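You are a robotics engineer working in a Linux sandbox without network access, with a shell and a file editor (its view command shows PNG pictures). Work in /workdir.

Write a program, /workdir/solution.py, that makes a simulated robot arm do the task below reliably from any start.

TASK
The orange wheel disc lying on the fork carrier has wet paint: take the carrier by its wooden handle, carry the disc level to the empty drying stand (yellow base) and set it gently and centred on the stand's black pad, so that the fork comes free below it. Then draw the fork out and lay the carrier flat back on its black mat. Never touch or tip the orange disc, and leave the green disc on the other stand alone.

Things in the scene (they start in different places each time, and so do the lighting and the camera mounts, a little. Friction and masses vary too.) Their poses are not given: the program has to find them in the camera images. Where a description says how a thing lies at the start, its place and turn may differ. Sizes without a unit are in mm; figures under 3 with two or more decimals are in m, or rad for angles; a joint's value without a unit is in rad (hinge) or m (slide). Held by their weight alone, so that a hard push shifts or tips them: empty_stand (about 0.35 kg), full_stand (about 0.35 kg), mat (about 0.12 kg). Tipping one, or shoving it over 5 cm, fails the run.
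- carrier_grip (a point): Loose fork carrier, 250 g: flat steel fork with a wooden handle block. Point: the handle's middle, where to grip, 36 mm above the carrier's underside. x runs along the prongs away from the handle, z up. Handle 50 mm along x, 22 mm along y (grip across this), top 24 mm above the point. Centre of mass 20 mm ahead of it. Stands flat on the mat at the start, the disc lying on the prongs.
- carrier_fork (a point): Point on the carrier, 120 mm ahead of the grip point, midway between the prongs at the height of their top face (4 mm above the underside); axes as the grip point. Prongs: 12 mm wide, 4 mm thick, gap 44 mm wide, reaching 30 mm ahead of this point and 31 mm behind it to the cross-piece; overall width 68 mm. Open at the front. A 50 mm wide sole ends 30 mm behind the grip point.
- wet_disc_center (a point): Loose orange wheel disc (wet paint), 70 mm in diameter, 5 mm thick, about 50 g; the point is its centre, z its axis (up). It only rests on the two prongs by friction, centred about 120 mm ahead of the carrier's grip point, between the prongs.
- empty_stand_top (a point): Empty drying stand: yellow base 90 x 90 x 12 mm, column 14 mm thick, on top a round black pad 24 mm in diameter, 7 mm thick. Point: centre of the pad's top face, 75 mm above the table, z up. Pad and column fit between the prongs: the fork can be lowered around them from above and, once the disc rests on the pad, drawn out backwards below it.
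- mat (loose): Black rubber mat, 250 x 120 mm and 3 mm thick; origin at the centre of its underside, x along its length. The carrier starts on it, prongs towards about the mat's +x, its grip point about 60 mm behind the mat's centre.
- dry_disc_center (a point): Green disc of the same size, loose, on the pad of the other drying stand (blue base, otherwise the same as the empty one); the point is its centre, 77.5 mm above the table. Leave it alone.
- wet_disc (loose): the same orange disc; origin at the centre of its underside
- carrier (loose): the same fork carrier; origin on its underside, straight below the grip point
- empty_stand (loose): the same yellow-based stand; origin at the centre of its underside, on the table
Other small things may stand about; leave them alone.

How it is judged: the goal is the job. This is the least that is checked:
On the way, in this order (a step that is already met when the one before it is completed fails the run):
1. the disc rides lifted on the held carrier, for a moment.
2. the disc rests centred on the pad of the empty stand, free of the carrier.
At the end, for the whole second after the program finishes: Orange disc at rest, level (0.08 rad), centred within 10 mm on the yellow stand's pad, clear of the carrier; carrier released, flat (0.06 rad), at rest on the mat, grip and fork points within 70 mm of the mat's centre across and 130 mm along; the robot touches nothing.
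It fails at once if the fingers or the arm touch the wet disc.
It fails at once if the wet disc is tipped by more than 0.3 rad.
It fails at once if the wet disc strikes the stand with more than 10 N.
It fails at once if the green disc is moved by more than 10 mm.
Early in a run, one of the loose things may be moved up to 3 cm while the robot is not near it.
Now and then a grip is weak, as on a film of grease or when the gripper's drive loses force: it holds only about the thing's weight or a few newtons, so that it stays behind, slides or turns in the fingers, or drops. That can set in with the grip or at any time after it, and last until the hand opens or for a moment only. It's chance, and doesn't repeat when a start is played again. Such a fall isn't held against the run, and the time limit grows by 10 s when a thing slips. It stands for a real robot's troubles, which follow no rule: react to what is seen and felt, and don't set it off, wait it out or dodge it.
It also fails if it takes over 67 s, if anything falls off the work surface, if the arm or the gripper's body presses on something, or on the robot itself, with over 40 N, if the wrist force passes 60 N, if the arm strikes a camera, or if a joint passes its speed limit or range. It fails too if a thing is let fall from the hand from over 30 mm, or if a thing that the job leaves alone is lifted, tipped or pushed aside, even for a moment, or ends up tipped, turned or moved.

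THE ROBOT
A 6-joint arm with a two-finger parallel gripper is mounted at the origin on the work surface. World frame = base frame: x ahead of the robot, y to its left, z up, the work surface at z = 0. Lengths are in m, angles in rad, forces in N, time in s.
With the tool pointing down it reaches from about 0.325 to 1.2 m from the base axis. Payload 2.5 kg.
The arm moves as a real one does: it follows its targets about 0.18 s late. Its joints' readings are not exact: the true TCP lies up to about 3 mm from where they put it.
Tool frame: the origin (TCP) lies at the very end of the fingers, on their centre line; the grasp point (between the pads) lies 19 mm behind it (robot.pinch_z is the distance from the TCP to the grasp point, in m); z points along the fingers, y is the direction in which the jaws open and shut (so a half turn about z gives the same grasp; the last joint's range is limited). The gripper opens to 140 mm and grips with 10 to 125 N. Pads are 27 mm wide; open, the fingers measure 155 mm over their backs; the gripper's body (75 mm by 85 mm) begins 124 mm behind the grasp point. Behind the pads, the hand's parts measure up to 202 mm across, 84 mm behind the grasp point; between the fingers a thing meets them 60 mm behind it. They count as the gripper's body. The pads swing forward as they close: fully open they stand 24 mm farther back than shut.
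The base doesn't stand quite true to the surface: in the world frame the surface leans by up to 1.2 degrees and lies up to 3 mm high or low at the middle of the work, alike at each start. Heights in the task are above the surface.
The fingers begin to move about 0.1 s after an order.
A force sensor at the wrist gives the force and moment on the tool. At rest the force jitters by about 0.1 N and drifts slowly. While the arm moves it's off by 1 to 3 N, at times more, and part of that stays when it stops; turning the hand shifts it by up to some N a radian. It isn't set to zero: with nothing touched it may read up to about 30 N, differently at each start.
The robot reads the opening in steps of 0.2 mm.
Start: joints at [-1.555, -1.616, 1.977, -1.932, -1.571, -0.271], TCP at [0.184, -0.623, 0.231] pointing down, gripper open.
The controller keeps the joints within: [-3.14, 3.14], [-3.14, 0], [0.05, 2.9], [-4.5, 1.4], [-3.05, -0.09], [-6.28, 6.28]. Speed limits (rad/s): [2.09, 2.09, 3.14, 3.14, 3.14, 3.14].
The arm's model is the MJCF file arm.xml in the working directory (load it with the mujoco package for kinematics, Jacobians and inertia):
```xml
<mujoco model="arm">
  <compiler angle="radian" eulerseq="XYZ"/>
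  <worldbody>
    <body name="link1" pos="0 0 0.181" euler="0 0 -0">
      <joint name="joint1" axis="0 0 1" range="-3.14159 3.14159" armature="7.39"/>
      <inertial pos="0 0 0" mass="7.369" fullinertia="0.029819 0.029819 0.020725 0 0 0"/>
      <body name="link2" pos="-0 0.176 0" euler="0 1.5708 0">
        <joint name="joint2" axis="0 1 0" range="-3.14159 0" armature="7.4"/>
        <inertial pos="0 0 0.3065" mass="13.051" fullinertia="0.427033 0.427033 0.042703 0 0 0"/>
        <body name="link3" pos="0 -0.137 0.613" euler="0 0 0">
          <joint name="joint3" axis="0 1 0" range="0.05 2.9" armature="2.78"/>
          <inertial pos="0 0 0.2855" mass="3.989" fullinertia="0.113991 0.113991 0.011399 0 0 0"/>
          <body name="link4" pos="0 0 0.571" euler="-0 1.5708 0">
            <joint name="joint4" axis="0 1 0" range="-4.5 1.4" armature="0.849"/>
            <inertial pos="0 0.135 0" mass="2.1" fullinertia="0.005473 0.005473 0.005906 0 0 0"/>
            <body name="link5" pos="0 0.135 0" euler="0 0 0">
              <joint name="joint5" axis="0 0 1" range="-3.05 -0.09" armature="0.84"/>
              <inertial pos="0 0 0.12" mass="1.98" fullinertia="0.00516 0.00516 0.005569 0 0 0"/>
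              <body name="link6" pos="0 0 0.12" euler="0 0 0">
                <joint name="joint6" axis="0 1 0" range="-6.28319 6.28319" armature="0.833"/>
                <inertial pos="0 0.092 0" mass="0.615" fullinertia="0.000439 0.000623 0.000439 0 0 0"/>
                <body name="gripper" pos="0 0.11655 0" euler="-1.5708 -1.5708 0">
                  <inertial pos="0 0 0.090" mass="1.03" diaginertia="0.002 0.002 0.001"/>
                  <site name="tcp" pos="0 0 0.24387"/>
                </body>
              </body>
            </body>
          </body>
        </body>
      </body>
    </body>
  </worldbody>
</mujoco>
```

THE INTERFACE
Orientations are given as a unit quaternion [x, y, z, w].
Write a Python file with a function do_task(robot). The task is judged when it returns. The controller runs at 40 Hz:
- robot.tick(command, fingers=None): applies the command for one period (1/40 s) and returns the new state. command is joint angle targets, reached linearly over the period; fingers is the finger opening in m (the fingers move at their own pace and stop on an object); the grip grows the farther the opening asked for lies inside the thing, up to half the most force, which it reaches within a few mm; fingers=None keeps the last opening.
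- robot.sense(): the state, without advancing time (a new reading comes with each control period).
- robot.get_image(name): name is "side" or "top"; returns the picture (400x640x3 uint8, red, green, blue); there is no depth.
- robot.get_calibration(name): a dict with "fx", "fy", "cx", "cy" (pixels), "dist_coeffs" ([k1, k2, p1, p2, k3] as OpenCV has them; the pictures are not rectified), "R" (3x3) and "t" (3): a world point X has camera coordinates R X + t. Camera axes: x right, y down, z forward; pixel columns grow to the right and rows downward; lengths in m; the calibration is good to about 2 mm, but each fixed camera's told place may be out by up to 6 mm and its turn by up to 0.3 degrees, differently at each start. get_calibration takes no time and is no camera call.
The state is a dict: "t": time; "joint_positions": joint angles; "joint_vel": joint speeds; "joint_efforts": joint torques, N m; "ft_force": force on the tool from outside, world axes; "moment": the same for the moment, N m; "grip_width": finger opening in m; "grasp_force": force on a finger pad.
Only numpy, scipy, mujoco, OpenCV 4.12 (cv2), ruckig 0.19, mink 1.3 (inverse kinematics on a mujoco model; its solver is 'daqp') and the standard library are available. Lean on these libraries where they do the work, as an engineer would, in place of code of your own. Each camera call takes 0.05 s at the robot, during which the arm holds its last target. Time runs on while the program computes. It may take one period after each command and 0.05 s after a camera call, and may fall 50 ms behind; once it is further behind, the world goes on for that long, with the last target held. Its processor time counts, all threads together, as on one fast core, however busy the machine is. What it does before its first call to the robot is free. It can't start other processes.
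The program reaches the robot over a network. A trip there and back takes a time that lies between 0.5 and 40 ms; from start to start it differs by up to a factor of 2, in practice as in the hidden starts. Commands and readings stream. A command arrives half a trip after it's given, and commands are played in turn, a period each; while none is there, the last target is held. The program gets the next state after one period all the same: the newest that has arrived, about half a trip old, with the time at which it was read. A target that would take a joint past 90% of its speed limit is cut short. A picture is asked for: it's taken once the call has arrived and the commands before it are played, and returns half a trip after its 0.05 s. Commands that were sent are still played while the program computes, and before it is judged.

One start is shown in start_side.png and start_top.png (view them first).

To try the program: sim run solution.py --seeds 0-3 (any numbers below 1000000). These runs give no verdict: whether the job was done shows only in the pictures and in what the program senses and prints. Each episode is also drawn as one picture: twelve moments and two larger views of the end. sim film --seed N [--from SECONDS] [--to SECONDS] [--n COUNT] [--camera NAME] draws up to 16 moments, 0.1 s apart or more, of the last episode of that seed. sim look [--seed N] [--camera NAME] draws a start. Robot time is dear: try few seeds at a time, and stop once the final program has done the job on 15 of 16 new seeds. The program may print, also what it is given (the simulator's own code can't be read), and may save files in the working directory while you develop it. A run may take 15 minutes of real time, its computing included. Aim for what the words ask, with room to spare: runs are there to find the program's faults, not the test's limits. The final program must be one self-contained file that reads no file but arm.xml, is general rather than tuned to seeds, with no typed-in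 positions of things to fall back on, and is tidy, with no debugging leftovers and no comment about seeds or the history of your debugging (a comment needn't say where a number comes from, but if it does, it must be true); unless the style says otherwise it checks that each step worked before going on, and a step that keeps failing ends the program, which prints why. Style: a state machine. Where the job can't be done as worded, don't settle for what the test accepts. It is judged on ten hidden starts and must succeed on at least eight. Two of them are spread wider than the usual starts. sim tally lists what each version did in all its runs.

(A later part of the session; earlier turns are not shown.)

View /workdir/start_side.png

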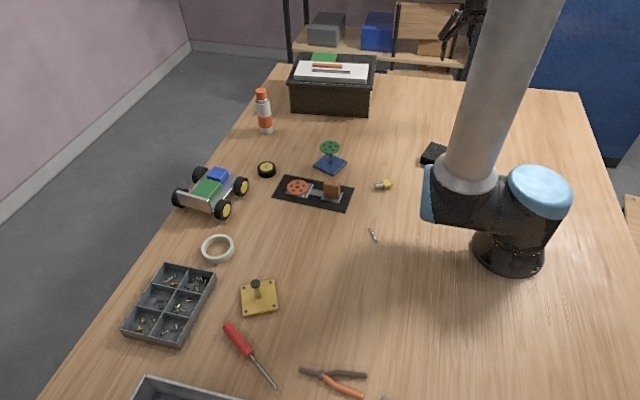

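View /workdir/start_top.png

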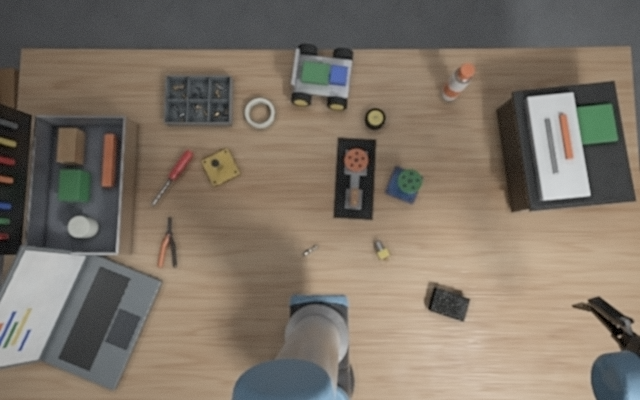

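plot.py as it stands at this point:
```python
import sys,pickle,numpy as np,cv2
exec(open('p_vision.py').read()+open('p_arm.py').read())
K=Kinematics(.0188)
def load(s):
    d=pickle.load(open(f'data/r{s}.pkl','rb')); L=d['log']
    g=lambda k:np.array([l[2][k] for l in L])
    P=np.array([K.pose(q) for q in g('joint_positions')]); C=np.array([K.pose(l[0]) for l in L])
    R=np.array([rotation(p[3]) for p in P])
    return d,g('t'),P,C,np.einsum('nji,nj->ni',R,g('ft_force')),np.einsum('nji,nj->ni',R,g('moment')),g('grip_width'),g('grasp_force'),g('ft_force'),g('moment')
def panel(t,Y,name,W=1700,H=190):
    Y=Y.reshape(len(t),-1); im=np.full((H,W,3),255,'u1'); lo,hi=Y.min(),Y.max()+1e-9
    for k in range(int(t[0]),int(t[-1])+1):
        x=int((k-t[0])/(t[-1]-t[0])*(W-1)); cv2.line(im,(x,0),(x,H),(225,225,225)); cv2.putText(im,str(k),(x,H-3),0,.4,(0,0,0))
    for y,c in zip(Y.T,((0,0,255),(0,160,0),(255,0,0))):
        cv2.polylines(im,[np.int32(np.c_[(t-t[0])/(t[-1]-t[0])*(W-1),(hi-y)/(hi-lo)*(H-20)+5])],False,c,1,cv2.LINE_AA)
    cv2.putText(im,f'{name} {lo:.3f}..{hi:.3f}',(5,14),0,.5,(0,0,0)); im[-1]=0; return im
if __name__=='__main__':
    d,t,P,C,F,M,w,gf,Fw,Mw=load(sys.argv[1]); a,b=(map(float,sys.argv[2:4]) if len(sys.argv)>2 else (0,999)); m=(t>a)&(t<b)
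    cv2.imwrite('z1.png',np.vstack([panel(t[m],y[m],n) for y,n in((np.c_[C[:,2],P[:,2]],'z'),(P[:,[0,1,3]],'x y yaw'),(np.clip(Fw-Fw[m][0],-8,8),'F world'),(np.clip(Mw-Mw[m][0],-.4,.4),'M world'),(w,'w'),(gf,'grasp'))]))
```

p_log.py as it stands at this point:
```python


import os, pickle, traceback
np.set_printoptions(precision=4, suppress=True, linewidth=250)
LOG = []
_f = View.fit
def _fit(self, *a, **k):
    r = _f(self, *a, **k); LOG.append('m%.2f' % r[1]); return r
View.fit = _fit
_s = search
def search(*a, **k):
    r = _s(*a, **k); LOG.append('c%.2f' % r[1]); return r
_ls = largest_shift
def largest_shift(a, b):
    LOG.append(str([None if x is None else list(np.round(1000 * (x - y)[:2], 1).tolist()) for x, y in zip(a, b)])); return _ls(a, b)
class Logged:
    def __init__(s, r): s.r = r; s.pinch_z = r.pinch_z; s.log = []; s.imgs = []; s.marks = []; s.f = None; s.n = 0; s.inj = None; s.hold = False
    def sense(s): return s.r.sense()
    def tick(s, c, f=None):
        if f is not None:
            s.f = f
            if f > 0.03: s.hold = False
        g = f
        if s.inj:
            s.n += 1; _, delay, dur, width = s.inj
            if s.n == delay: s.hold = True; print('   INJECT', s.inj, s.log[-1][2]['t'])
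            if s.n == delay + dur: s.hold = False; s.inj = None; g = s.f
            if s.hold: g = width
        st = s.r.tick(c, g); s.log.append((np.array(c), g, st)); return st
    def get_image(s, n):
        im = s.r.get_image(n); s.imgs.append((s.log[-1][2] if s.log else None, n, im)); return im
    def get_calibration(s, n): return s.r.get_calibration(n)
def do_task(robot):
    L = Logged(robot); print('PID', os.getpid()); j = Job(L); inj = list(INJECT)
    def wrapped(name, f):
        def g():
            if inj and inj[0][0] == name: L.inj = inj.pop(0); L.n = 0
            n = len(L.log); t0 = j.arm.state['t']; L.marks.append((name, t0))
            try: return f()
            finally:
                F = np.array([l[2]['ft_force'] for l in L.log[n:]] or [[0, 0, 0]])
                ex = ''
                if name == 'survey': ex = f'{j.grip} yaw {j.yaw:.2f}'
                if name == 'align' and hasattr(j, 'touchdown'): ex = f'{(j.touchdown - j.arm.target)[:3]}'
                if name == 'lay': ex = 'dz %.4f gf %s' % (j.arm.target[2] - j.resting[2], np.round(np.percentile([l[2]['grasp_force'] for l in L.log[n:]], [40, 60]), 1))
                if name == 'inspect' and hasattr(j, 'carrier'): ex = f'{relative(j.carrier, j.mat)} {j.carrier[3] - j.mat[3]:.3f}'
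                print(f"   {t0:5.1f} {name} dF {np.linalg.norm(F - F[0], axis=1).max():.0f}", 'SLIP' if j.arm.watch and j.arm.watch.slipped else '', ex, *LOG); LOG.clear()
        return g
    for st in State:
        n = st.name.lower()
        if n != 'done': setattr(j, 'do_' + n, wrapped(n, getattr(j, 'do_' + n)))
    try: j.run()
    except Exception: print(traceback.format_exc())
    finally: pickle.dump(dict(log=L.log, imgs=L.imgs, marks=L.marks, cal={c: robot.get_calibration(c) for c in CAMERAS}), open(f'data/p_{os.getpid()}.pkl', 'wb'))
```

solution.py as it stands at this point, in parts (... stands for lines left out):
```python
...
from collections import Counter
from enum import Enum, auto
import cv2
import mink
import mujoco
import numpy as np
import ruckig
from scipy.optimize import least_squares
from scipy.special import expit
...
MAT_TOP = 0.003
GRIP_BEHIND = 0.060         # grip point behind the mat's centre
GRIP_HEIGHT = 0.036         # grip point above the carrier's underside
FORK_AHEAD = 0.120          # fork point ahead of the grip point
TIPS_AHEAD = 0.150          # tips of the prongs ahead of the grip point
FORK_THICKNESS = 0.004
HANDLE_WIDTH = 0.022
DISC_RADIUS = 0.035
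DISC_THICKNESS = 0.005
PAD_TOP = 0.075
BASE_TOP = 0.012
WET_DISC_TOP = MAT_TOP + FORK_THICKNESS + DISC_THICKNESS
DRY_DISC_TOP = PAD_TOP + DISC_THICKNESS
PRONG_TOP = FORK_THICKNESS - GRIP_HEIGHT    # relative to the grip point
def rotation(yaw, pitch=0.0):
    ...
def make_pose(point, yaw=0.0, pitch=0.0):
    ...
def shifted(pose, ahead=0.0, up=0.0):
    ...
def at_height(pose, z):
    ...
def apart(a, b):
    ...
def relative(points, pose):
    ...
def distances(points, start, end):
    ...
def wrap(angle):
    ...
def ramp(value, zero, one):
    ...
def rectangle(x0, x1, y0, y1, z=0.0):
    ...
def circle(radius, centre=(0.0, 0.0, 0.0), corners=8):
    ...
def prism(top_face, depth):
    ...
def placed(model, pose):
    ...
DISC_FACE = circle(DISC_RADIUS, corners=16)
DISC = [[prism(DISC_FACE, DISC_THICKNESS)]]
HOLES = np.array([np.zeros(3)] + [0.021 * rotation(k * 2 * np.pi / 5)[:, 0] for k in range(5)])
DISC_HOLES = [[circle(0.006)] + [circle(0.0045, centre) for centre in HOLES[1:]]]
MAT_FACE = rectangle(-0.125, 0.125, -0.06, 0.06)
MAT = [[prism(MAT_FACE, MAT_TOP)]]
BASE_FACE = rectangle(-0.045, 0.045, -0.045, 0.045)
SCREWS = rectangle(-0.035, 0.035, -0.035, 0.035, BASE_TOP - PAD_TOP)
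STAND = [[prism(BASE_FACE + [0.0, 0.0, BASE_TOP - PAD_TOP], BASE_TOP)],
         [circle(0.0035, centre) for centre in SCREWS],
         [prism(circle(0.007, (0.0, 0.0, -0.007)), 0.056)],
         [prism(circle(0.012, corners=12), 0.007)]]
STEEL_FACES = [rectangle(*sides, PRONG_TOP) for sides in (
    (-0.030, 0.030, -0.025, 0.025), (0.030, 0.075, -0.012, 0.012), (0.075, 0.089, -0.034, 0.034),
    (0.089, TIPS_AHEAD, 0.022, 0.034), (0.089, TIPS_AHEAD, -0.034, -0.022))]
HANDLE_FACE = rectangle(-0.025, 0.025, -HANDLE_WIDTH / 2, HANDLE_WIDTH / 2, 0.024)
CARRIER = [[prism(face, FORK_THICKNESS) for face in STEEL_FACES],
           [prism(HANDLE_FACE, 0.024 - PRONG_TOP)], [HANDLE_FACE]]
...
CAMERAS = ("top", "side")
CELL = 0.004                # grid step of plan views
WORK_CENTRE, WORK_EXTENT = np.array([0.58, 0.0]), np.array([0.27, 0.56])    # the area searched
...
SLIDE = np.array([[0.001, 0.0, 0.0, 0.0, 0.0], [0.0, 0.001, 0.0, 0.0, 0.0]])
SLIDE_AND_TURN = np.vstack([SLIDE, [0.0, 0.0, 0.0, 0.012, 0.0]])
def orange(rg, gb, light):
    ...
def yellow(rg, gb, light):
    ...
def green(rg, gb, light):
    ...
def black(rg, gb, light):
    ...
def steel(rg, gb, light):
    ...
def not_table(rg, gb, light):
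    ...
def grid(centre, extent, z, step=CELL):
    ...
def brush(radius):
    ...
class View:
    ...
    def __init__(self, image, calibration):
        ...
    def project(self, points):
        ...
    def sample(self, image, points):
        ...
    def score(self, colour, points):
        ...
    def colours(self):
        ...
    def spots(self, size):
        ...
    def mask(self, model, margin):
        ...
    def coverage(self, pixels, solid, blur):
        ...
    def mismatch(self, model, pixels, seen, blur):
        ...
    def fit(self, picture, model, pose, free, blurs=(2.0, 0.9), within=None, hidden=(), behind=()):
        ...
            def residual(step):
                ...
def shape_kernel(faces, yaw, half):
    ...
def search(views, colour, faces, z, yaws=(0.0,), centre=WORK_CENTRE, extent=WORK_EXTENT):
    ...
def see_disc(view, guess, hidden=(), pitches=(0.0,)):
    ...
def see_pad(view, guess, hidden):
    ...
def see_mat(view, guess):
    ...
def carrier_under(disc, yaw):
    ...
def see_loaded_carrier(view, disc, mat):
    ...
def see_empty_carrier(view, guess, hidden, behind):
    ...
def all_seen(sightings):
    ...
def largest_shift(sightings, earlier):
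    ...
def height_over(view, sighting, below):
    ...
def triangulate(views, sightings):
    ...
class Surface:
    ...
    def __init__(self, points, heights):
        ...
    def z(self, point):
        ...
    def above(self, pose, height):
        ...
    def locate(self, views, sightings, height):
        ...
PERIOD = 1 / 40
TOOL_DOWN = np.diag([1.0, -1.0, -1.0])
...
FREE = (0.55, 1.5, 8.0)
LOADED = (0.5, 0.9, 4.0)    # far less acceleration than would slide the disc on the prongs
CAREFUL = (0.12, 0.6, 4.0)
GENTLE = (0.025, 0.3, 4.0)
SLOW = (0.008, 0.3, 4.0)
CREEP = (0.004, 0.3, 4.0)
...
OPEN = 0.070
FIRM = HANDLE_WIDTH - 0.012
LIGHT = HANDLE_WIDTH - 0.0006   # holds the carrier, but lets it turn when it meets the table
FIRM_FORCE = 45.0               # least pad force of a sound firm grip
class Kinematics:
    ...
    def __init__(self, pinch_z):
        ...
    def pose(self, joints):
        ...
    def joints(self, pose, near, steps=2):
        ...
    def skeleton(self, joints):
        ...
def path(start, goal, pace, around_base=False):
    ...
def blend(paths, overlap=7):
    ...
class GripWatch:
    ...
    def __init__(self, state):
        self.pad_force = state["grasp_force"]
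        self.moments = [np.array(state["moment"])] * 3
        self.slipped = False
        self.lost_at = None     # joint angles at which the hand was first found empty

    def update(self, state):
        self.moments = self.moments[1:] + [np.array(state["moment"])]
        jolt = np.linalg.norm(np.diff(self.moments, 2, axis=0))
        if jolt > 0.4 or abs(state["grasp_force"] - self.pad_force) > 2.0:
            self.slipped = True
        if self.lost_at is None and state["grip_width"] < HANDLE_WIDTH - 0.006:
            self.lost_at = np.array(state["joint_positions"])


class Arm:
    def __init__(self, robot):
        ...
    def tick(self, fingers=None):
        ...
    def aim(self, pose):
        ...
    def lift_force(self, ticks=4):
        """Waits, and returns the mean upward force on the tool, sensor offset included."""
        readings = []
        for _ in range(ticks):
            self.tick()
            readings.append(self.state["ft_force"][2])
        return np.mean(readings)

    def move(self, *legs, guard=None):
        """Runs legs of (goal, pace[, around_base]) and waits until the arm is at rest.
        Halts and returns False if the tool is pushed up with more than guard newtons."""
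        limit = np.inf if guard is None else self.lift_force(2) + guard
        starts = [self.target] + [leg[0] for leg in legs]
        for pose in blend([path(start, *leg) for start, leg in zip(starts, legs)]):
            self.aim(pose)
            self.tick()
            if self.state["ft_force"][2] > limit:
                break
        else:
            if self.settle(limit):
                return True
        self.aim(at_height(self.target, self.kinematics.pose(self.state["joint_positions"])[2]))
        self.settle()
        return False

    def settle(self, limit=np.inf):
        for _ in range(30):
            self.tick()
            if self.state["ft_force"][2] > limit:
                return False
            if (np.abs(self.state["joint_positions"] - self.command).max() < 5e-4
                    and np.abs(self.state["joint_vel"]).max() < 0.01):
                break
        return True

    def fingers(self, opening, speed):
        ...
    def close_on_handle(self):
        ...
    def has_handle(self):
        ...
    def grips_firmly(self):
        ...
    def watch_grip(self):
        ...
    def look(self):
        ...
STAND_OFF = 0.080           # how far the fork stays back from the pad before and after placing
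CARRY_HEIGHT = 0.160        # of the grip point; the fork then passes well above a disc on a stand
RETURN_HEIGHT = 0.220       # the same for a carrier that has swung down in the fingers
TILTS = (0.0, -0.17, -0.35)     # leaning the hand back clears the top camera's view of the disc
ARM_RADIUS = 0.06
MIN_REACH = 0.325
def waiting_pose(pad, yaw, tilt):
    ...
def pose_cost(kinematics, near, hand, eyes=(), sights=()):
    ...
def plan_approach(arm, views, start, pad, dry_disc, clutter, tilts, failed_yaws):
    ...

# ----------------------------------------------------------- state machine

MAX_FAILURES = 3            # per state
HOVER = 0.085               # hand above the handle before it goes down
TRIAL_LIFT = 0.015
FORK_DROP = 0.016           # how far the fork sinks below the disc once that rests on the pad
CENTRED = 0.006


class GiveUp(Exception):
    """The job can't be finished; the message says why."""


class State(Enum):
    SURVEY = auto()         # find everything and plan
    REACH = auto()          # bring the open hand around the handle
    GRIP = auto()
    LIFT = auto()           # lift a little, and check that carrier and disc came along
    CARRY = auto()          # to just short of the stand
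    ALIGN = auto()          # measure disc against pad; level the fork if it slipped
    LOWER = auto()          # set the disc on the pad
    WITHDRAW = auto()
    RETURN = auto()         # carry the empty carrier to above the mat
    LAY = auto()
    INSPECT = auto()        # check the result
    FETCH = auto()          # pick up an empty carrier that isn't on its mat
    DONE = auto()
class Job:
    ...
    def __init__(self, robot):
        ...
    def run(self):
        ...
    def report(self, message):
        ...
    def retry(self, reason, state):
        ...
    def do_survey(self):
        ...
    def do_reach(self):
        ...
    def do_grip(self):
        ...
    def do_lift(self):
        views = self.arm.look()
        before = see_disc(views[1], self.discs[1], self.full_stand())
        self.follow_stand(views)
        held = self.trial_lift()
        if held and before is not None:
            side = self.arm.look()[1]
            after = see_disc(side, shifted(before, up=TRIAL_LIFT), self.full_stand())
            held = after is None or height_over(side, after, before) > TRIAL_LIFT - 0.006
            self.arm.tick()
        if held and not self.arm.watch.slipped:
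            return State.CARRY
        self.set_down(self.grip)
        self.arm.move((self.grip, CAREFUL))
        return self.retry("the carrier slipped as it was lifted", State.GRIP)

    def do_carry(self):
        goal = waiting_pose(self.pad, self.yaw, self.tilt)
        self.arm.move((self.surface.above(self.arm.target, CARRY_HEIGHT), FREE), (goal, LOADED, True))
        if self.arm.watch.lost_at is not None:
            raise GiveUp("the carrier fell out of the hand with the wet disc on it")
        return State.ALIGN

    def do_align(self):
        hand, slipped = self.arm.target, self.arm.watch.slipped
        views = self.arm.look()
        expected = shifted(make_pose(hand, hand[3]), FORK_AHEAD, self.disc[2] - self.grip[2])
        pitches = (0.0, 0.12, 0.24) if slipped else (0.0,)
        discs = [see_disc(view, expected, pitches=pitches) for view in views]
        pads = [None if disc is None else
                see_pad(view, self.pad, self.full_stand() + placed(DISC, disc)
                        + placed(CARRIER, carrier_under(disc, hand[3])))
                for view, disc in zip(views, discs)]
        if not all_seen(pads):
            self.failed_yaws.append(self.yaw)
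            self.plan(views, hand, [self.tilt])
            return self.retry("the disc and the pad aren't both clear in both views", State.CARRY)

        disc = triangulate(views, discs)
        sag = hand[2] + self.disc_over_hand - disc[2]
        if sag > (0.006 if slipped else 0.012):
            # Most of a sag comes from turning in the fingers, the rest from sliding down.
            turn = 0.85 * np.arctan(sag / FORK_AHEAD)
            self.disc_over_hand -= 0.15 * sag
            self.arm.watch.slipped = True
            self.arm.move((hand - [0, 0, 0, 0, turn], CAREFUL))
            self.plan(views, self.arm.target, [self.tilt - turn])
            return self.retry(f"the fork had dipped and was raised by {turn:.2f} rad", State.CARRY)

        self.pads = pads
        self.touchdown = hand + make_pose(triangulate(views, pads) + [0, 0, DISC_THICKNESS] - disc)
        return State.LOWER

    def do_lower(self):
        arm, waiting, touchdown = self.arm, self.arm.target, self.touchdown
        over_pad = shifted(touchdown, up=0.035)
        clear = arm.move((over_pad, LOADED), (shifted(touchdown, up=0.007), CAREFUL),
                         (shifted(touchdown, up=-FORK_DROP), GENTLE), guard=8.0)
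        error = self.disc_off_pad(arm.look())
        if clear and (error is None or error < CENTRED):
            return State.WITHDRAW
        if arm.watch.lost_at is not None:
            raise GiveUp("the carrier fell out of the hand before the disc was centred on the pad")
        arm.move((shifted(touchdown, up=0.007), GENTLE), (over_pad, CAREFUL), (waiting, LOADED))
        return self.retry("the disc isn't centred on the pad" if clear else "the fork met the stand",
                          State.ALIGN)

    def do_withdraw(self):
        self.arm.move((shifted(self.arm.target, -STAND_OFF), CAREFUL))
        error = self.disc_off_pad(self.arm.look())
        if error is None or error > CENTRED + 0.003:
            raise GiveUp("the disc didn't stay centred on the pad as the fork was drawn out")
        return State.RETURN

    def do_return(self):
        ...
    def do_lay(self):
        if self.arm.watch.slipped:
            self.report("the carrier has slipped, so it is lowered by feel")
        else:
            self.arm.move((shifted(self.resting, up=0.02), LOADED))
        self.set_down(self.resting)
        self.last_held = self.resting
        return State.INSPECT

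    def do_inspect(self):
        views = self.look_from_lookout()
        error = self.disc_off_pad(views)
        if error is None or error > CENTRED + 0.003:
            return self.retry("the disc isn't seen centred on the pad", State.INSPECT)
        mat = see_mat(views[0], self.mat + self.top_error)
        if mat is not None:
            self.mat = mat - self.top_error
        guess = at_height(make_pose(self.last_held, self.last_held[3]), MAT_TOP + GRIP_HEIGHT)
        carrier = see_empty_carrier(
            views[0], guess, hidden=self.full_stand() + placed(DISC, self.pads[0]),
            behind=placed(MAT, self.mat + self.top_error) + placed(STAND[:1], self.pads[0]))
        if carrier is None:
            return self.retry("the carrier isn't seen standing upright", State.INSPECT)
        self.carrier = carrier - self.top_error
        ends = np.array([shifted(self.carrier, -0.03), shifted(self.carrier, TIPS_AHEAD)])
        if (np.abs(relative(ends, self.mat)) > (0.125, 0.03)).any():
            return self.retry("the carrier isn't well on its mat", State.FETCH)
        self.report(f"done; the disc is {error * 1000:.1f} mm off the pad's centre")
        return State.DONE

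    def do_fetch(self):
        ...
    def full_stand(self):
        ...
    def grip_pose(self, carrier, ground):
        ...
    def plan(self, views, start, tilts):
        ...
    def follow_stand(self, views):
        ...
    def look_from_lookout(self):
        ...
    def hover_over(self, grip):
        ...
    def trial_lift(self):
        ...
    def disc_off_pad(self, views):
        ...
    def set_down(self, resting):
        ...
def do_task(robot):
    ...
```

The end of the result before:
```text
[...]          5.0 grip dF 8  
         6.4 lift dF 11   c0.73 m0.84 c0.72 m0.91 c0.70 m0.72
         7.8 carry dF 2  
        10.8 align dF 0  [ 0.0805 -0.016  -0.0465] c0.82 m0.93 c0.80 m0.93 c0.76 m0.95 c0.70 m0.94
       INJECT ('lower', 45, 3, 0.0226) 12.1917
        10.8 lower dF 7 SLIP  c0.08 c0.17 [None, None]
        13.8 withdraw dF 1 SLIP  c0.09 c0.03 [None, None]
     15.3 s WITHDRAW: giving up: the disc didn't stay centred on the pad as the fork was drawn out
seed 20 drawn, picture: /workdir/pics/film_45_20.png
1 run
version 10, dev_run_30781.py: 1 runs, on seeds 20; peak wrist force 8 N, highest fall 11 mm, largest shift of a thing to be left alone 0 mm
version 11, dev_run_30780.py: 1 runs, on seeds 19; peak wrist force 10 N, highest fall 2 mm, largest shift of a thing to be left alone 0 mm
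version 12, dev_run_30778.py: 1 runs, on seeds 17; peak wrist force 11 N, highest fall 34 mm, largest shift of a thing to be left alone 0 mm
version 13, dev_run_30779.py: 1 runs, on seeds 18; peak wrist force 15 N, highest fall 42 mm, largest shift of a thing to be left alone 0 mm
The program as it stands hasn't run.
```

```bash
cd /workdir; sim film --seed 20 --from 11.9 --to 13.0 --n 12; python plot.py 18 6.3 15.5; cp z1.png z2.png; python plot.py 20 11 14
```

View /workdir/z2.png

View /workdir/pics/film_45_20.png

```text
picture: /workdir/pics/part_0_20.png
```

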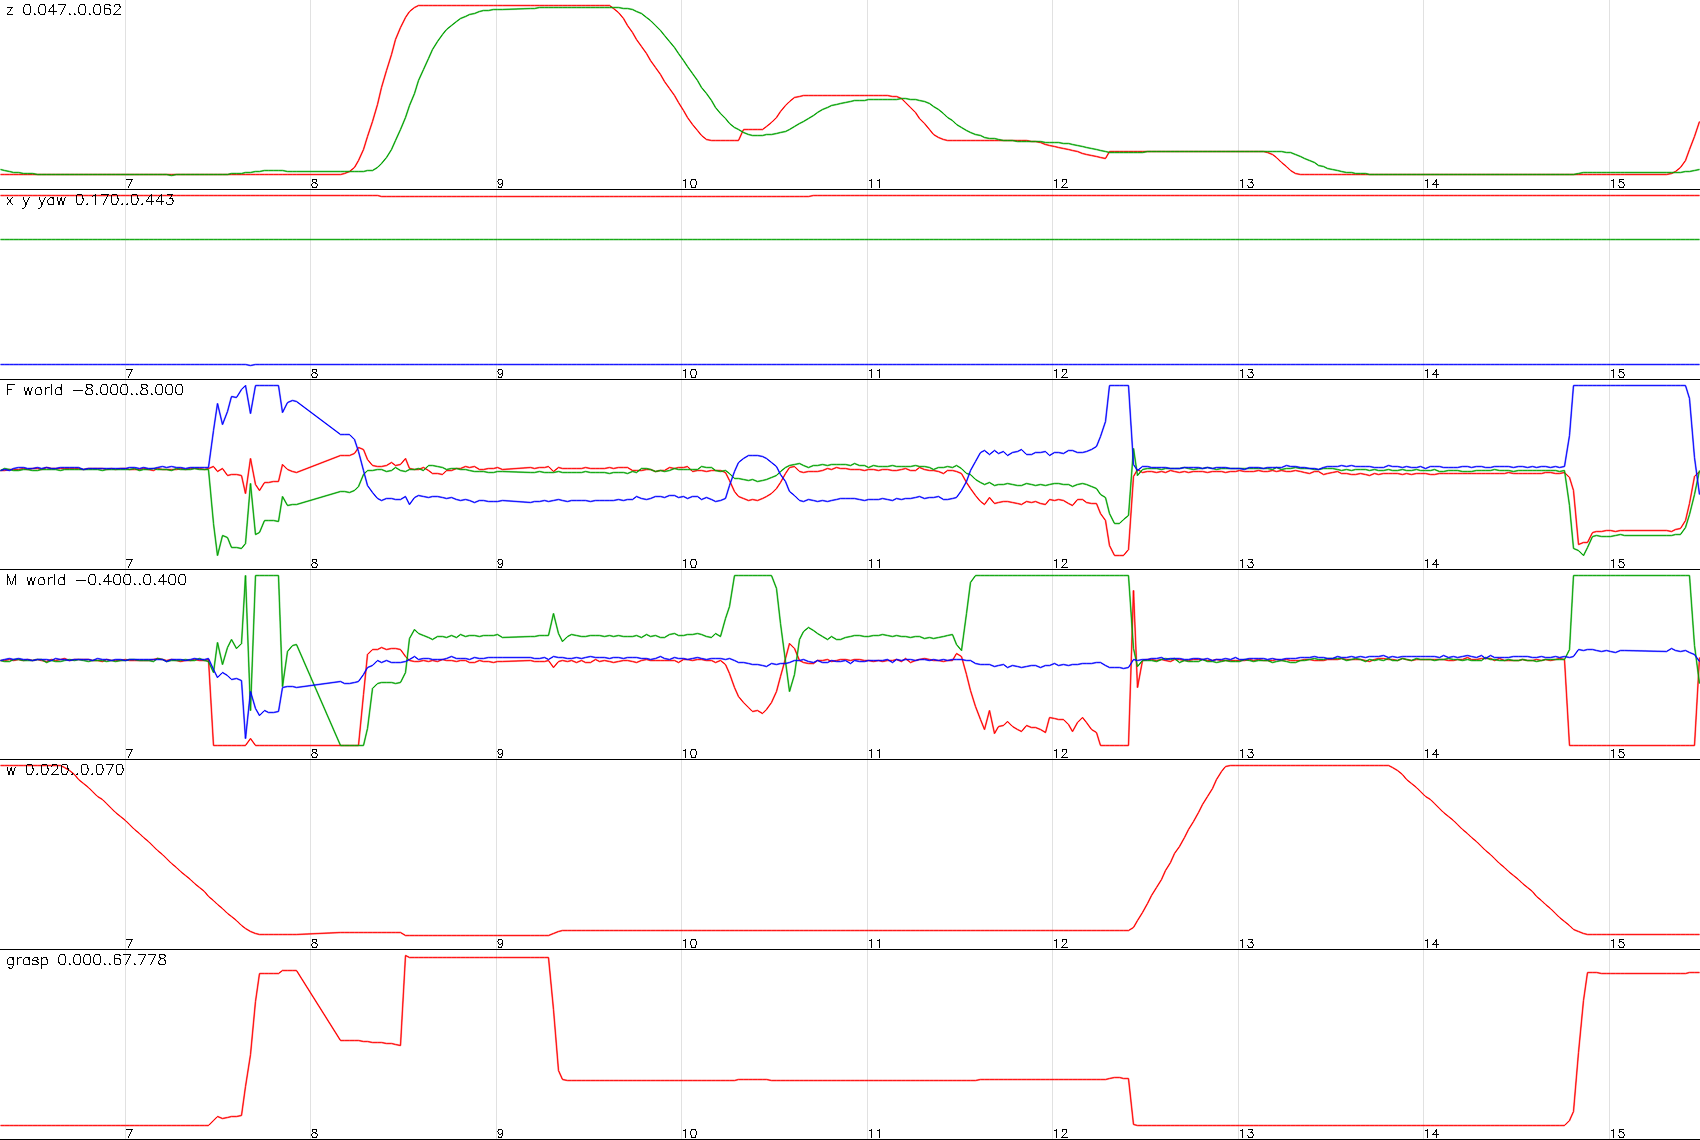

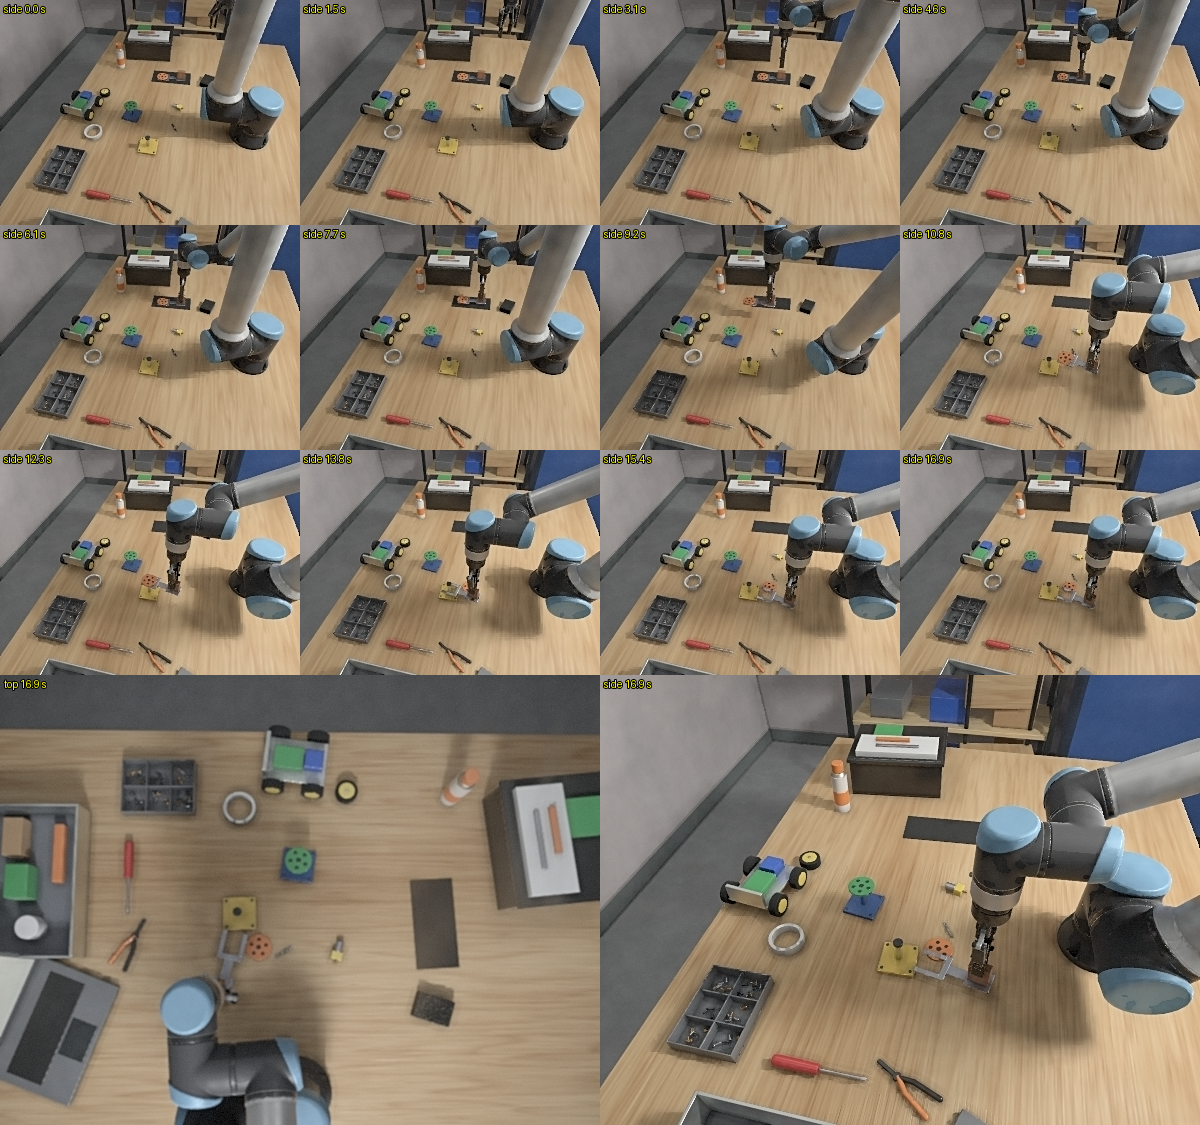

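```bash
cd /workdir; python - <<'E'
s=open('solution.py').read()
def rep(a,b):
    global s
    assert s.count(a)==1,(a,s.count(a)); s=s.replace(a,b)
rep("        self.slipped = False\n","        self.slips = 0\n")
rep("            self.slipped = True\n","            self.slips += 1\n            self.pad_force = state[\"grasp_force\"]\n")
rep("held and not self.arm.watch.slipped","held and not self.arm.watch.slips")
rep("self.arm.target, self.arm.watch.slipped","self.arm.target, self.arm.watch.slips > 0")
rep("self.arm.watch.slipped = True","self.arm.watch.slips += 1")
rep("if self.arm.watch.slipped:","if self.arm.watch.slips:")
rep('''    def move(self, *legs, guard=None):
        """Runs legs of (goal, pace[, around_base]) and waits until the arm is at rest.
        Halts and returns False if the tool is pushed up with more than guard newtons."""
''','''    def move(self, *legs, guard=None, abort=None):
        """Runs legs of (goal, pace[, around_base]) and waits until the arm is at rest. Halts and
        returns False if the tool is pushed up with more than guard newtons, or if abort() holds."""
''')
rep('''            if self.state["ft_force"][2] > limit:
                break
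''','''            if self.state["ft_force"][2] > limit or (abort and abort()):
                break
''')
rep('''        over_pad = shifted(touchdown, up=0.035)
        clear = arm.move((over_pad, LOADED), (shifted(touchdown, up=0.007), CAREFUL),
                         (shifted(touchdown, up=-FORK_DROP), GENTLE), guard=8.0)
''','''        over_pad, slips = shifted(touchdown, up=0.04), arm.watch.slips

        def slipped_on_the_way():
            return arm.watch.slips > slips and arm.target[2] > touchdown[2] + 0.025

        clear = arm.move((over_pad, LOADED), (shifted(touchdown, up=0.007), CAREFUL),
                         (shifted(touchdown, up=-FORK_DROP), GENTLE), guard=8.0, abort=slipped_on_the_way)
        if slipped_on_the_way():
            arm.move((at_height(arm.target, waiting[2]), CAREFUL), (waiting, LOADED))
            return self.retry("the carrier slipped on the way to the pad", State.ALIGN)
''')
rep('''        if arm.watch.lost_at is not None:
            raise GiveUp("the carrier fell out of the hand before the disc was centred on the pad")
        arm.move((shifted(touchdown, up=0.007), GENTLE), (over_pad, CAREFUL), (waiting, LOADED))
        return self.retry("the disc isn't centred on the pad" if clear else "the fork met the stand",
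                          State.ALIGN)
''','''        if arm.watch.slips > slips and error is not None and error < ON_PAD:
            return State.WITHDRAW       # a fork that has just slipped mustn't lift the disc again
        arm.move((shifted(touchdown, up=0.007), GENTLE), (over_pad, CAREFUL), (waiting, LOADED))
        return self.retry("the disc isn't centred on the pad" if clear else "the fork met the stand",
                          State.ALIGN)
''')
rep('''        if self.arm.watch.lost_at is not None:
            raise GiveUp("the carrier fell out of the hand with the wet disc on it")
        return State.ALIGN

    def do_align(self):
''','''        return State.ALIGN

    def do_align(self):
        if self.arm.watch.lost_at is not None:
            raise GiveUp("the carrier fell out of the hand with the wet disc on it")
''')
s=s.replace("CENTRED + 0.003","ON_PAD")
rep("CENTRED = 0.006\n","CENTRED = 0.006             # farther off the pad's centre than this, the disc is set down anew\nON_PAD = 0.009\n")
open('solution.py','w').write(s)
E
sed -i 's/j.arm.watch.slipped/j.arm.watch.slips/' p_log.py; awk 'length>105{print FILENAME": "FNR": "length}' solution.py; sed -n '/^# -* state machine/,$p' solution.py
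```

```text
solution.py: 834: 106
solution.py: 916: 106
# ----------------------------------------------------------- state machine

MAX_FAILURES = 3            # per state
HOVER = 0.085               # hand above the handle before it goes down
TRIAL_LIFT = 0.015
FORK_DROP = 0.016           # how far the fork sinks below the disc once that rests on the pad
CENTRED = 0.006             # farther off the pad's centre than this, the disc is set down anew
ON_PAD = 0.009


class GiveUp(Exception):
    """The job can't be finished; the message says why."""


class State(Enum):
    SURVEY = auto()         # find everything and plan
    REACH = auto()          # bring the open hand around the handle
    GRIP = auto()
    LIFT = auto()           # lift a little, and check that carrier and disc came along
    CARRY = auto()          # to just short of the stand
    ALIGN = auto()          # measure disc against pad; level the fork if it slipped
    LOWER = auto()          # set the disc on the pad
    WITHDRAW = auto()
    RETURN = auto()         # carry the empty carrier to above the mat
    LAY = auto()
    INSPECT = auto()        # check the result
    FETCH = auto()          # pick up an empty carrier that isn't on its mat
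    DONE = auto()


class Job:
    """Sightings (discs, pads) are lists with one pose per camera. They carry that camera's error
    and are compared with other sightings; the other poses are best estimates in the world."""

    def __init__(self, robot):
        self.arm = Arm(robot)
        self.lookout = self.arm.target      # from its start the arm hides none of the work
        self.state = State.SURVEY
        self.failures = Counter()
        self.failed_yaws = []

    def run(self):
        try:
            while self.state is not State.DONE:
                self.state = getattr(self, "do_" + self.state.name.lower())()
        except GiveUp as reason:
            self.report(f"giving up: {reason}")
            self.arm.settle()

    def report(self, message):
        print(f"{self.arm.state['t']:5.1f} s {self.state.name}: {message}")

    def retry(self, reason, state):
        self.failures[self.state] += 1
        if self.failures[self.state] > MAX_FAILURES:
            raise GiveUp(f"it keeps failing: {reason}")
        self.report(f"{reason}; back to {state.name}")
        return state

    # ---- states

    def do_survey(self):
        views = self.look_from_lookout()
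        top = views[0]
        found = {"wet disc": search(views, orange, [DISC_FACE], WET_DISC_TOP),
                 "empty stand": search(views, yellow, [BASE_FACE], BASE_TOP,
                                       np.radians(np.arange(0, 90, 15))),
                 "green disc": search(views, green, [DISC_FACE], DRY_DISC_TOP)}
        for name, (_, contrast) in found.items():
            if contrast < 0.3:
                return self.retry(f"the {name} isn't seen", State.SURVEY)
        disc, base, self.dry_disc = (pose for pose, _ in found.values())
        mat, _ = search(views, black, [MAT_FACE], MAT_TOP, np.radians(np.arange(-90, 90, 10)), disc, 0.1)
        if relative(disc, mat)[0] < 0:
            mat[3] = wrap(mat[3] + np.pi)
        mat = see_mat(top, mat)
        self.discs = [see_disc(view, disc, self.full_stand()) for view in views]
        self.pads = [see_pad(view, at_height(base, PAD_TOP), self.full_stand()) for view in views]
        if not all_seen([mat, *self.discs, *self.pads]):
            return self.retry("the mat, the wet disc or the empty stand isn't clear", State.SURVEY)
        carrier = see_loaded_carrier(top, self.discs[0], mat)
        if carrier is None:
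            return self.retry("the carrier isn't clear", State.SURVEY)

        dry_discs = [view.fit(view.colours(), DISC, self.dry_disc, SLIDE, blurs=(1.2,))[0]
                     for view in views]
        landmarks = np.array([triangulate(views, seen) for seen in (self.discs, self.pads, dry_discs)])
        self.surface = Surface(landmarks, np.array([WET_DISC_TOP, PAD_TOP, DRY_DISC_TOP]))
        self.disc = self.surface.locate(views, self.discs, WET_DISC_TOP)
        self.pad = self.surface.locate(views, self.pads, PAD_TOP)
        self.top_error = (self.discs[0] - self.disc) * [1, 1, 0, 0, 0]
        self.mat = mat - self.top_error
        points = grid(WORK_CENTRE, WORK_EXTENT + 0.09, 0.0)
        points = points[top.score(not_table, points) > 0.5]
        self.clutter = points[(np.abs(relative(points, mat)) > MAT_FACE[2, :2] + 0.01).any(1)
                              & (np.abs(relative(points, self.pads[0])) > 0.055).any(1), :2]

        self.grip = self.grip_pose(carrier - self.top_error, MAT_TOP)
        self.plan(views, self.grip, TILTS)
        self.grip[4] = self.tilt
        self.mat_grip_z = self.grip[2]
        self.disc_over_hand = landmarks[0, 2] - self.grip[2]
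        return State.REACH

    def do_reach(self):
        self.hover_over(self.grip)
        discs = [see_disc(view, disc, self.full_stand())
                 for view, disc in zip(self.arm.look(), self.discs)]
        shift = largest_shift(discs, self.discs)
        if shift is None or shift > 0.003:
            return self.retry("the wet disc is no longer where it was", State.SURVEY)
        if not self.arm.move((self.grip, CAREFUL), guard=10.0):
            return self.retry("the fingers met something on the way down", State.SURVEY)
        return State.GRIP

    def do_grip(self):
        self.unloaded_force = self.arm.lift_force()
        if self.arm.close_on_handle():
            return State.LIFT
        on_handle = self.arm.has_handle()
        self.arm.fingers(OPEN, 0.1)
        if on_handle:
            return self.retry("the grip is weak", State.GRIP)
        return self.retry("the fingers missed the handle", State.SURVEY)

    def do_lift(self):
        views = self.arm.look()
        before = see_disc(views[1], self.discs[1], self.full_stand())
        self.follow_stand(views)
        held = self.trial_lift()
        if held and before is not None:
            side = self.arm.look()[1]
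            after = see_disc(side, shifted(before, up=TRIAL_LIFT), self.full_stand())
            held = after is None or height_over(side, after, before) > TRIAL_LIFT - 0.006
            self.arm.tick()
        if held and not self.arm.watch.slips:
            return State.CARRY
        self.set_down(self.grip)
        self.arm.move((self.grip, CAREFUL))
        return self.retry("the carrier slipped as it was lifted", State.GRIP)

    def do_carry(self):
        goal = waiting_pose(self.pad, self.yaw, self.tilt)
        self.arm.move((self.surface.above(self.arm.target, CARRY_HEIGHT), FREE), (goal, LOADED, True))
        return State.ALIGN

    def do_align(self):
        if self.arm.watch.lost_at is not None:
            raise GiveUp("the carrier fell out of the hand with the wet disc on it")
        hand, slipped = self.arm.target, self.arm.watch.slips > 0
        views = self.arm.look()
        expected = shifted(make_pose(hand, hand[3]), FORK_AHEAD, self.disc[2] - self.grip[2])
        pitches = (0.0, 0.12, 0.24) if slipped else (0.0,)
        discs = [see_disc(view, expected, pitches=pitches) for view in views]
        pads = [None if disc is None else
                see_pad(view, self.pad, self.full_stand() + placed(DISC, disc)
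                        + placed(CARRIER, carrier_under(disc, hand[3])))
                for view, disc in zip(views, discs)]
        if not all_seen(pads):
            self.failed_yaws.append(self.yaw)
            self.plan(views, hand, [self.tilt])
            return self.retry("the disc and the pad aren't both clear in both views", State.CARRY)

        disc = triangulate(views, discs)
        sag = hand[2] + self.disc_over_hand - disc[2]
        if sag > (0.006 if slipped else 0.012):
            # Most of a sag comes from turning in the fingers, the rest from sliding down.
            turn = 0.85 * np.arctan(sag / FORK_AHEAD)
            self.disc_over_hand -= 0.15 * sag
            self.arm.watch.slips += 1
            self.arm.move((hand - [0, 0, 0, 0, turn], CAREFUL))
            self.plan(views, self.arm.target, [self.tilt - turn])
            return self.retry(f"the fork had dipped and was raised by {turn:.2f} rad", State.CARRY)

        self.pads = pads
        self.touchdown = hand + make_pose(triangulate(views, pads) + [0, 0, DISC_THICKNESS] - disc)
        return State.LOWER

    def do_lower(self):
        arm, waiting, touchdown = self.arm, self.arm.target, self.touchdown
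        over_pad, slips = shifted(touchdown, up=0.04), arm.watch.slips

        def slipped_on_the_way():
            return arm.watch.slips > slips and arm.target[2] > touchdown[2] + 0.025

        clear = arm.move((over_pad, LOADED), (shifted(touchdown, up=0.007), CAREFUL),
                         (shifted(touchdown, up=-FORK_DROP), GENTLE), guard=8.0, abort=slipped_on_the_way)
        if slipped_on_the_way():
            arm.move((at_height(arm.target, waiting[2]), CAREFUL), (waiting, LOADED))
            return self.retry("the carrier slipped on the way to the pad", State.ALIGN)
        error = self.disc_off_pad(arm.look())
        if clear and (error is None or error < CENTRED):
            return State.WITHDRAW
        if arm.watch.slips > slips and error is not None and error < ON_PAD:
            return State.WITHDRAW       # a fork that has just slipped mustn't lift the disc again
        arm.move((shifted(touchdown, up=0.007), GENTLE), (over_pad, CAREFUL), (waiting, LOADED))
        return self.retry("the disc isn't centred on the pad" if clear else "the fork met the stand",
                          State.ALIGN)

    def do_withdraw(self):
        self.arm.move((shifted(self.arm.target, -STAND_OFF), CAREFUL))
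        error = self.disc_off_pad(self.arm.look())
        if error is None or error > ON_PAD:
            raise GiveUp("the disc didn't stay centred on the pad as the fork was drawn out")
        return State.RETURN

    def do_return(self):
        arm = self.arm
        self.resting = at_height(make_pose(shifted(self.mat, -GRIP_BEHIND), self.mat[3], self.tilt),
                                 self.mat_grip_z)
        if arm.watch.lost_at is None:
            arm.move((self.surface.above(arm.target, RETURN_HEIGHT), FREE),
                     (self.surface.above(self.resting, RETURN_HEIGHT), FREE, True),
                     (shifted(self.resting, up=TIPS_AHEAD - GRIP_HEIGHT), FREE))
        if arm.watch.lost_at is None:
            return State.LAY
        self.last_held = arm.kinematics.pose(arm.watch.lost_at)
        arm.watch = None
        return self.retry("the empty carrier fell out of the hand", State.INSPECT)

    def do_lay(self):
        if self.arm.watch.slips:
            self.report("the carrier has slipped, so it is lowered by feel")
        else:
            self.arm.move((shifted(self.resting, up=0.02), LOADED))
        self.set_down(self.resting)
        self.last_held = self.resting
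        return State.INSPECT

    def do_inspect(self):
        views = self.look_from_lookout()
        error = self.disc_off_pad(views)
        if error is None or error > ON_PAD:
            return self.retry("the disc isn't seen centred on the pad", State.INSPECT)
        mat = see_mat(views[0], self.mat + self.top_error)
        if mat is not None:
            self.mat = mat - self.top_error
        guess = at_height(make_pose(self.last_held, self.last_held[3]), MAT_TOP + GRIP_HEIGHT)
        carrier = see_empty_carrier(
            views[0], guess, hidden=self.full_stand() + placed(DISC, self.pads[0]),
            behind=placed(MAT, self.mat + self.top_error) + placed(STAND[:1], self.pads[0]))
        if carrier is None:
            return self.retry("the carrier isn't seen standing upright", State.INSPECT)
        self.carrier = carrier - self.top_error
        ends = np.array([shifted(self.carrier, -0.03), shifted(self.carrier, TIPS_AHEAD)])
        if (np.abs(relative(ends, self.mat)) > (0.125, 0.03)).any():
            return self.retry("the carrier isn't well on its mat", State.FETCH)
        self.report(f"done; the disc is {error * 1000:.1f} mm off the pad's centre")
        return State.DONE

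    def do_fetch(self):
        arm, carrier = self.arm, self.carrier
        if min(apart(carrier, self.pad), apart(carrier, self.dry_disc)) < 0.09:
            raise GiveUp("the carrier's handle lies too near a disc to be gripped")
        on_mat = (np.abs(relative(carrier, self.mat)) < MAT_FACE[2, :2]).all()
        grip, self.tilt = self.grip_pose(carrier, MAT_TOP if on_mat else 0.0), 0.0
        if pose_cost(arm.kinematics, arm.kinematics.joints(grip, arm.command, 12), grip) > 99:
            raise GiveUp("the carrier lies out of the arm's reach")
        self.last_held = grip
        self.hover_over(grip)
        if not arm.move((grip, CAREFUL), guard=10.0):
            return self.retry("the fingers met something on the way down", State.INSPECT)
        self.unloaded_force = arm.lift_force()
        if not (arm.close_on_handle() and self.trial_lift()):
            self.set_down(grip)
            return self.retry("the carrier isn't firmly held", State.INSPECT)
        if apart(shifted(grip, FORK_AHEAD), self.pad) < STAND_OFF:
            # The prongs lie under the wet disc: draw them out before rising.
            arm.move((shifted(arm.target, relative(self.pad, grip)[0] - FORK_AHEAD - STAND_OFF), CAREFUL))
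        return State.RETURN

    # ---- steps that the states share

    def full_stand(self):
        return placed(STAND + DISC, self.dry_disc)

    def grip_pose(self, carrier, ground):
        """A little above the handle's middle, clear of the sole, and towards the centre of mass."""
        return self.surface.above(shifted(carrier, 0.004), ground + GRIP_HEIGHT + 0.003)

    def plan(self, views, start, tilts):
        self.yaw, self.tilt = plan_approach(self.arm, views, start, self.pad, self.dry_disc,
                                            self.clutter, tilts, self.failed_yaws)

    def follow_stand(self, views):
        """Plans anew if the empty stand has been moved."""
        for view, earlier in zip(views, self.pads):
            pad = see_pad(view, earlier, self.full_stand())
            if pad is not None:
                if apart(pad, earlier) > 0.005:
                    self.pad = self.pad + make_pose(pad - earlier)
                    self.plan(views, self.grip, [self.tilt])
                return

    def look_from_lookout(self):
        arm = self.arm
        if apart(arm.target, self.lookout) > 0.001:
            arm.move((shifted(arm.target, up=0.03), CAREFUL),
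                     (at_height(arm.target, self.lookout[2]), FREE), (self.lookout, FREE, True))
        return arm.look()

    def hover_over(self, grip):
        self.arm.tick(OPEN)
        self.arm.move((at_height(grip, self.lookout[2]), FREE, True), (shifted(grip, up=HOVER), FREE))

    def trial_lift(self):
        """Lifts a little; tells whether the grip is still firm and bears the carrier's weight."""
        arm = self.arm
        arm.move((shifted(arm.target, up=TRIAL_LIFT), CAREFUL))
        arm.watch_grip()
        weight = self.unloaded_force - arm.lift_force(3)
        return weight > 1.5 and arm.grips_firmly()

    def disc_off_pad(self, views):
        """How far the disc seems off the pad's centre, in the worse view; None if it isn't seen."""
        return largest_shift([see_disc(view, shifted(pad, up=DISC_THICKNESS))
                              for view, pad in zip(views, self.pads)], self.pads)

    def set_down(self, resting):
        """Lowers the carrier by feel until it stands flat, and lets go.
        resting: the hand's pose for a standing carrier that hasn't slipped."""
        arm, near, standing = self.arm, 0.003, False
        pace = SLOW
        if arm.grips_firmly():
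            arm.fingers(LIGHT, 0.1)     # a light grip gives way, which allows a faster pace
            pace = GENTLE
        first_pace = GENTLE if arm.target[2] > resting[2] + 0.03 else pace
        if not arm.move((shifted(resting, up=near), first_pace), guard=3.0):
            # The carrier hangs nose down and its tips have touched. The hand follows an arc about
            # the tips, along which the handle turns in the fingers.
            heights = np.linspace(arm.target[2] - resting[2] + near, near, 5)
            reach = np.sqrt(np.maximum(TIPS_AHEAD ** 2 - heights * (heights + 2 * GRIP_HEIGHT), 0.0))
            arc = [shifted(resting, TIPS_AHEAD - r, h) for r, h in zip(reach, heights)]
            arm.move((shifted(arm.target, up=near), CAREFUL), (arc[0], CAREFUL))
            standing = not arm.move(*((pose, pace) for pose in arc[1:]), guard=10.0)
        if not standing:
            arm.move((shifted(resting, up=-0.008), CREEP), guard=1.5)
        arm.fingers(OPEN, 0.1)


def do_task(robot):
    Job(robot).run()
```

```bash
cd /workdir; python - <<'E'
s=open('solution.py').read()
def rep(a,b):
    global s
    assert s.count(a)==1,(a,s.count(a)); s=s.replace(a,b)
rep('''        if clear and (error is None or error < CENTRED):
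            return State.WITHDRAW
        if arm.watch.slips > slips and error is not None and error < ON_PAD:
            return State.WITHDRAW       # a fork that has just slipped mustn't lift the disc again
''','''        # A fork that has just slipped lifts the disc again only if it must.
        tolerance = ON_PAD if arm.watch.slips > slips else CENTRED
        if clear and (error is None or error < tolerance):
            return State.WITHDRAW
''')
rep('''GENTLE), guard=8.0, abort=slipped_on_the_way)''','''GENTLE),
                         guard=8.0, abort=slipped_on_the_way)''')
rep('''            arm.move((shifted(arm.target, relative(self.pad, grip)[0] - FORK_AHEAD - STAND_OFF), CAREFUL))
''','''            back = FORK_AHEAD + STAND_OFF - relative(self.pad, grip)[0]
            arm.move((shifted(arm.target, -back), CAREFUL))
''')
rep('''        arm, near, standing = self.arm, 0.003, False
        pace = SLOW
''','''        arm, near, standing, pace = self.arm, 0.003, False, SLOW
''')
rep("ON_PAD = 0.009\n","ON_PAD = 0.009              # farther off than this, the job has failed\n")
open('solution.py','w').write(s)
E
cat > dev13.py <<'E'
from solution import *
import pickle
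np.set_printoptions(precision=2,suppress=True,linewidth=220)
d=pickle.load(open('data/s0.pkl','rb')); V=[View(d[c][0],d['cal_'+c]) for c in CAMERAS]
class Fake:
    pinch_z=.0188
    def __init__(s): s.q=np.array([-1.555,-1.616,1.977,-1.932,-1.571,-.271]); s.Q=[s.q]
    def sense(s): return dict(t=0,joint_positions=s.q,joint_vel=np.zeros(6),ft_force=np.zeros(3))
    def tick(s,c,f=None): s.q=c; s.Q.append(c); return s.sense()
rng=np.random.default_rng(0); lim=np.array([2.09,2.09,3.14,3.14,3.14,3.14]); R=[]
def pol(r,a,z,yaw=0): return make_pose([r*np.cos(a),r*np.sin(a),z],yaw)
while len(R)<150:
    pad=pol(rng.uniform(.42,.8),rng.uniform(-.8,.8),.075); dry=pol(rng.uniform(.45,.75),rng.uniform(-.7,.7),.08); g=pol(rng.uniform(.39,.66),rng.uniform(-.9,.9),.04,rng.uniform(-.5,.5))
    if apart(pad,dry)<.15 or min(apart(shifted(g,.06),pad),apart(shifted(g,.06),dry))<.16 or abs(pad[1])>.48: continue
    f=Fake(); a=Arm(f); home=a.target
    try: yaw,tilt=plan_approach(a,V,g,pad,dry,np.zeros((0,2)),TILTS,[])
    except GiveUp: print('giveup',pad,dry,g); R.append([0,1,0,0,0]); continue
    g[4]=tilt; w=waiting_pose(pad,yaw,tilt); K=a.kinematics
    a.move((at_height(g,.25),FREE,True),(g,FREE)); a.move((at_height(g,.16),FREE),(w,LOADED,True))
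    c=pose_cost(K,a.command,w,[v.eye for v in V],[pad,shifted(w,.12,PRONG_TOP)])
    a.move((at_height(w,.09),CAREFUL)); a.move((at_height(w,.22),FREE),(at_height(g,.22),FREE,True),(g,FREE)); a.move((at_height(g,.25),FREE),(home,FREE,True))
    Q=np.array(f.Q); R.append([(np.abs(np.diff(Q,axis=0))*40/lim).max(),min(np.hypot(*K.skeleton(q)[0][:2]) for q in Q[::4]),c,abs(yaw-np.arctan2(pad[1],pad[0])),Q[:,2].max()])
    if R[-1][0]>.88 or R[-1][1]<.32 or c>4: print(np.array(R[-1]),pad[:2],dry[:2],g,yaw)
print(np.percentile(R,[0,50,95,100],axis=0))
E
OMP_NUM_THREADS=1 python dev13.py
```

```text
[0.66 0.35 4.13 0.87 2.71] [0.66 0.33] [0.45 0.26] [ 0.39 -0.12  0.04 -0.35 -0.17] -0.4133073340152714
[0.97 0.28 0.23 0.87 2.69] [0.42 0.09] [ 0.45 -0.07] [ 0.35 -0.33  0.04  0.28 -0.35] -0.669521630801665
[[0.3  0.28 0.   0.   2.19]
 [0.49 0.41 0.   0.52 2.58]
 [0.67 0.56 0.01 1.05 2.65]
 [0.97 0.63 4.13 1.22 2.72]]
```

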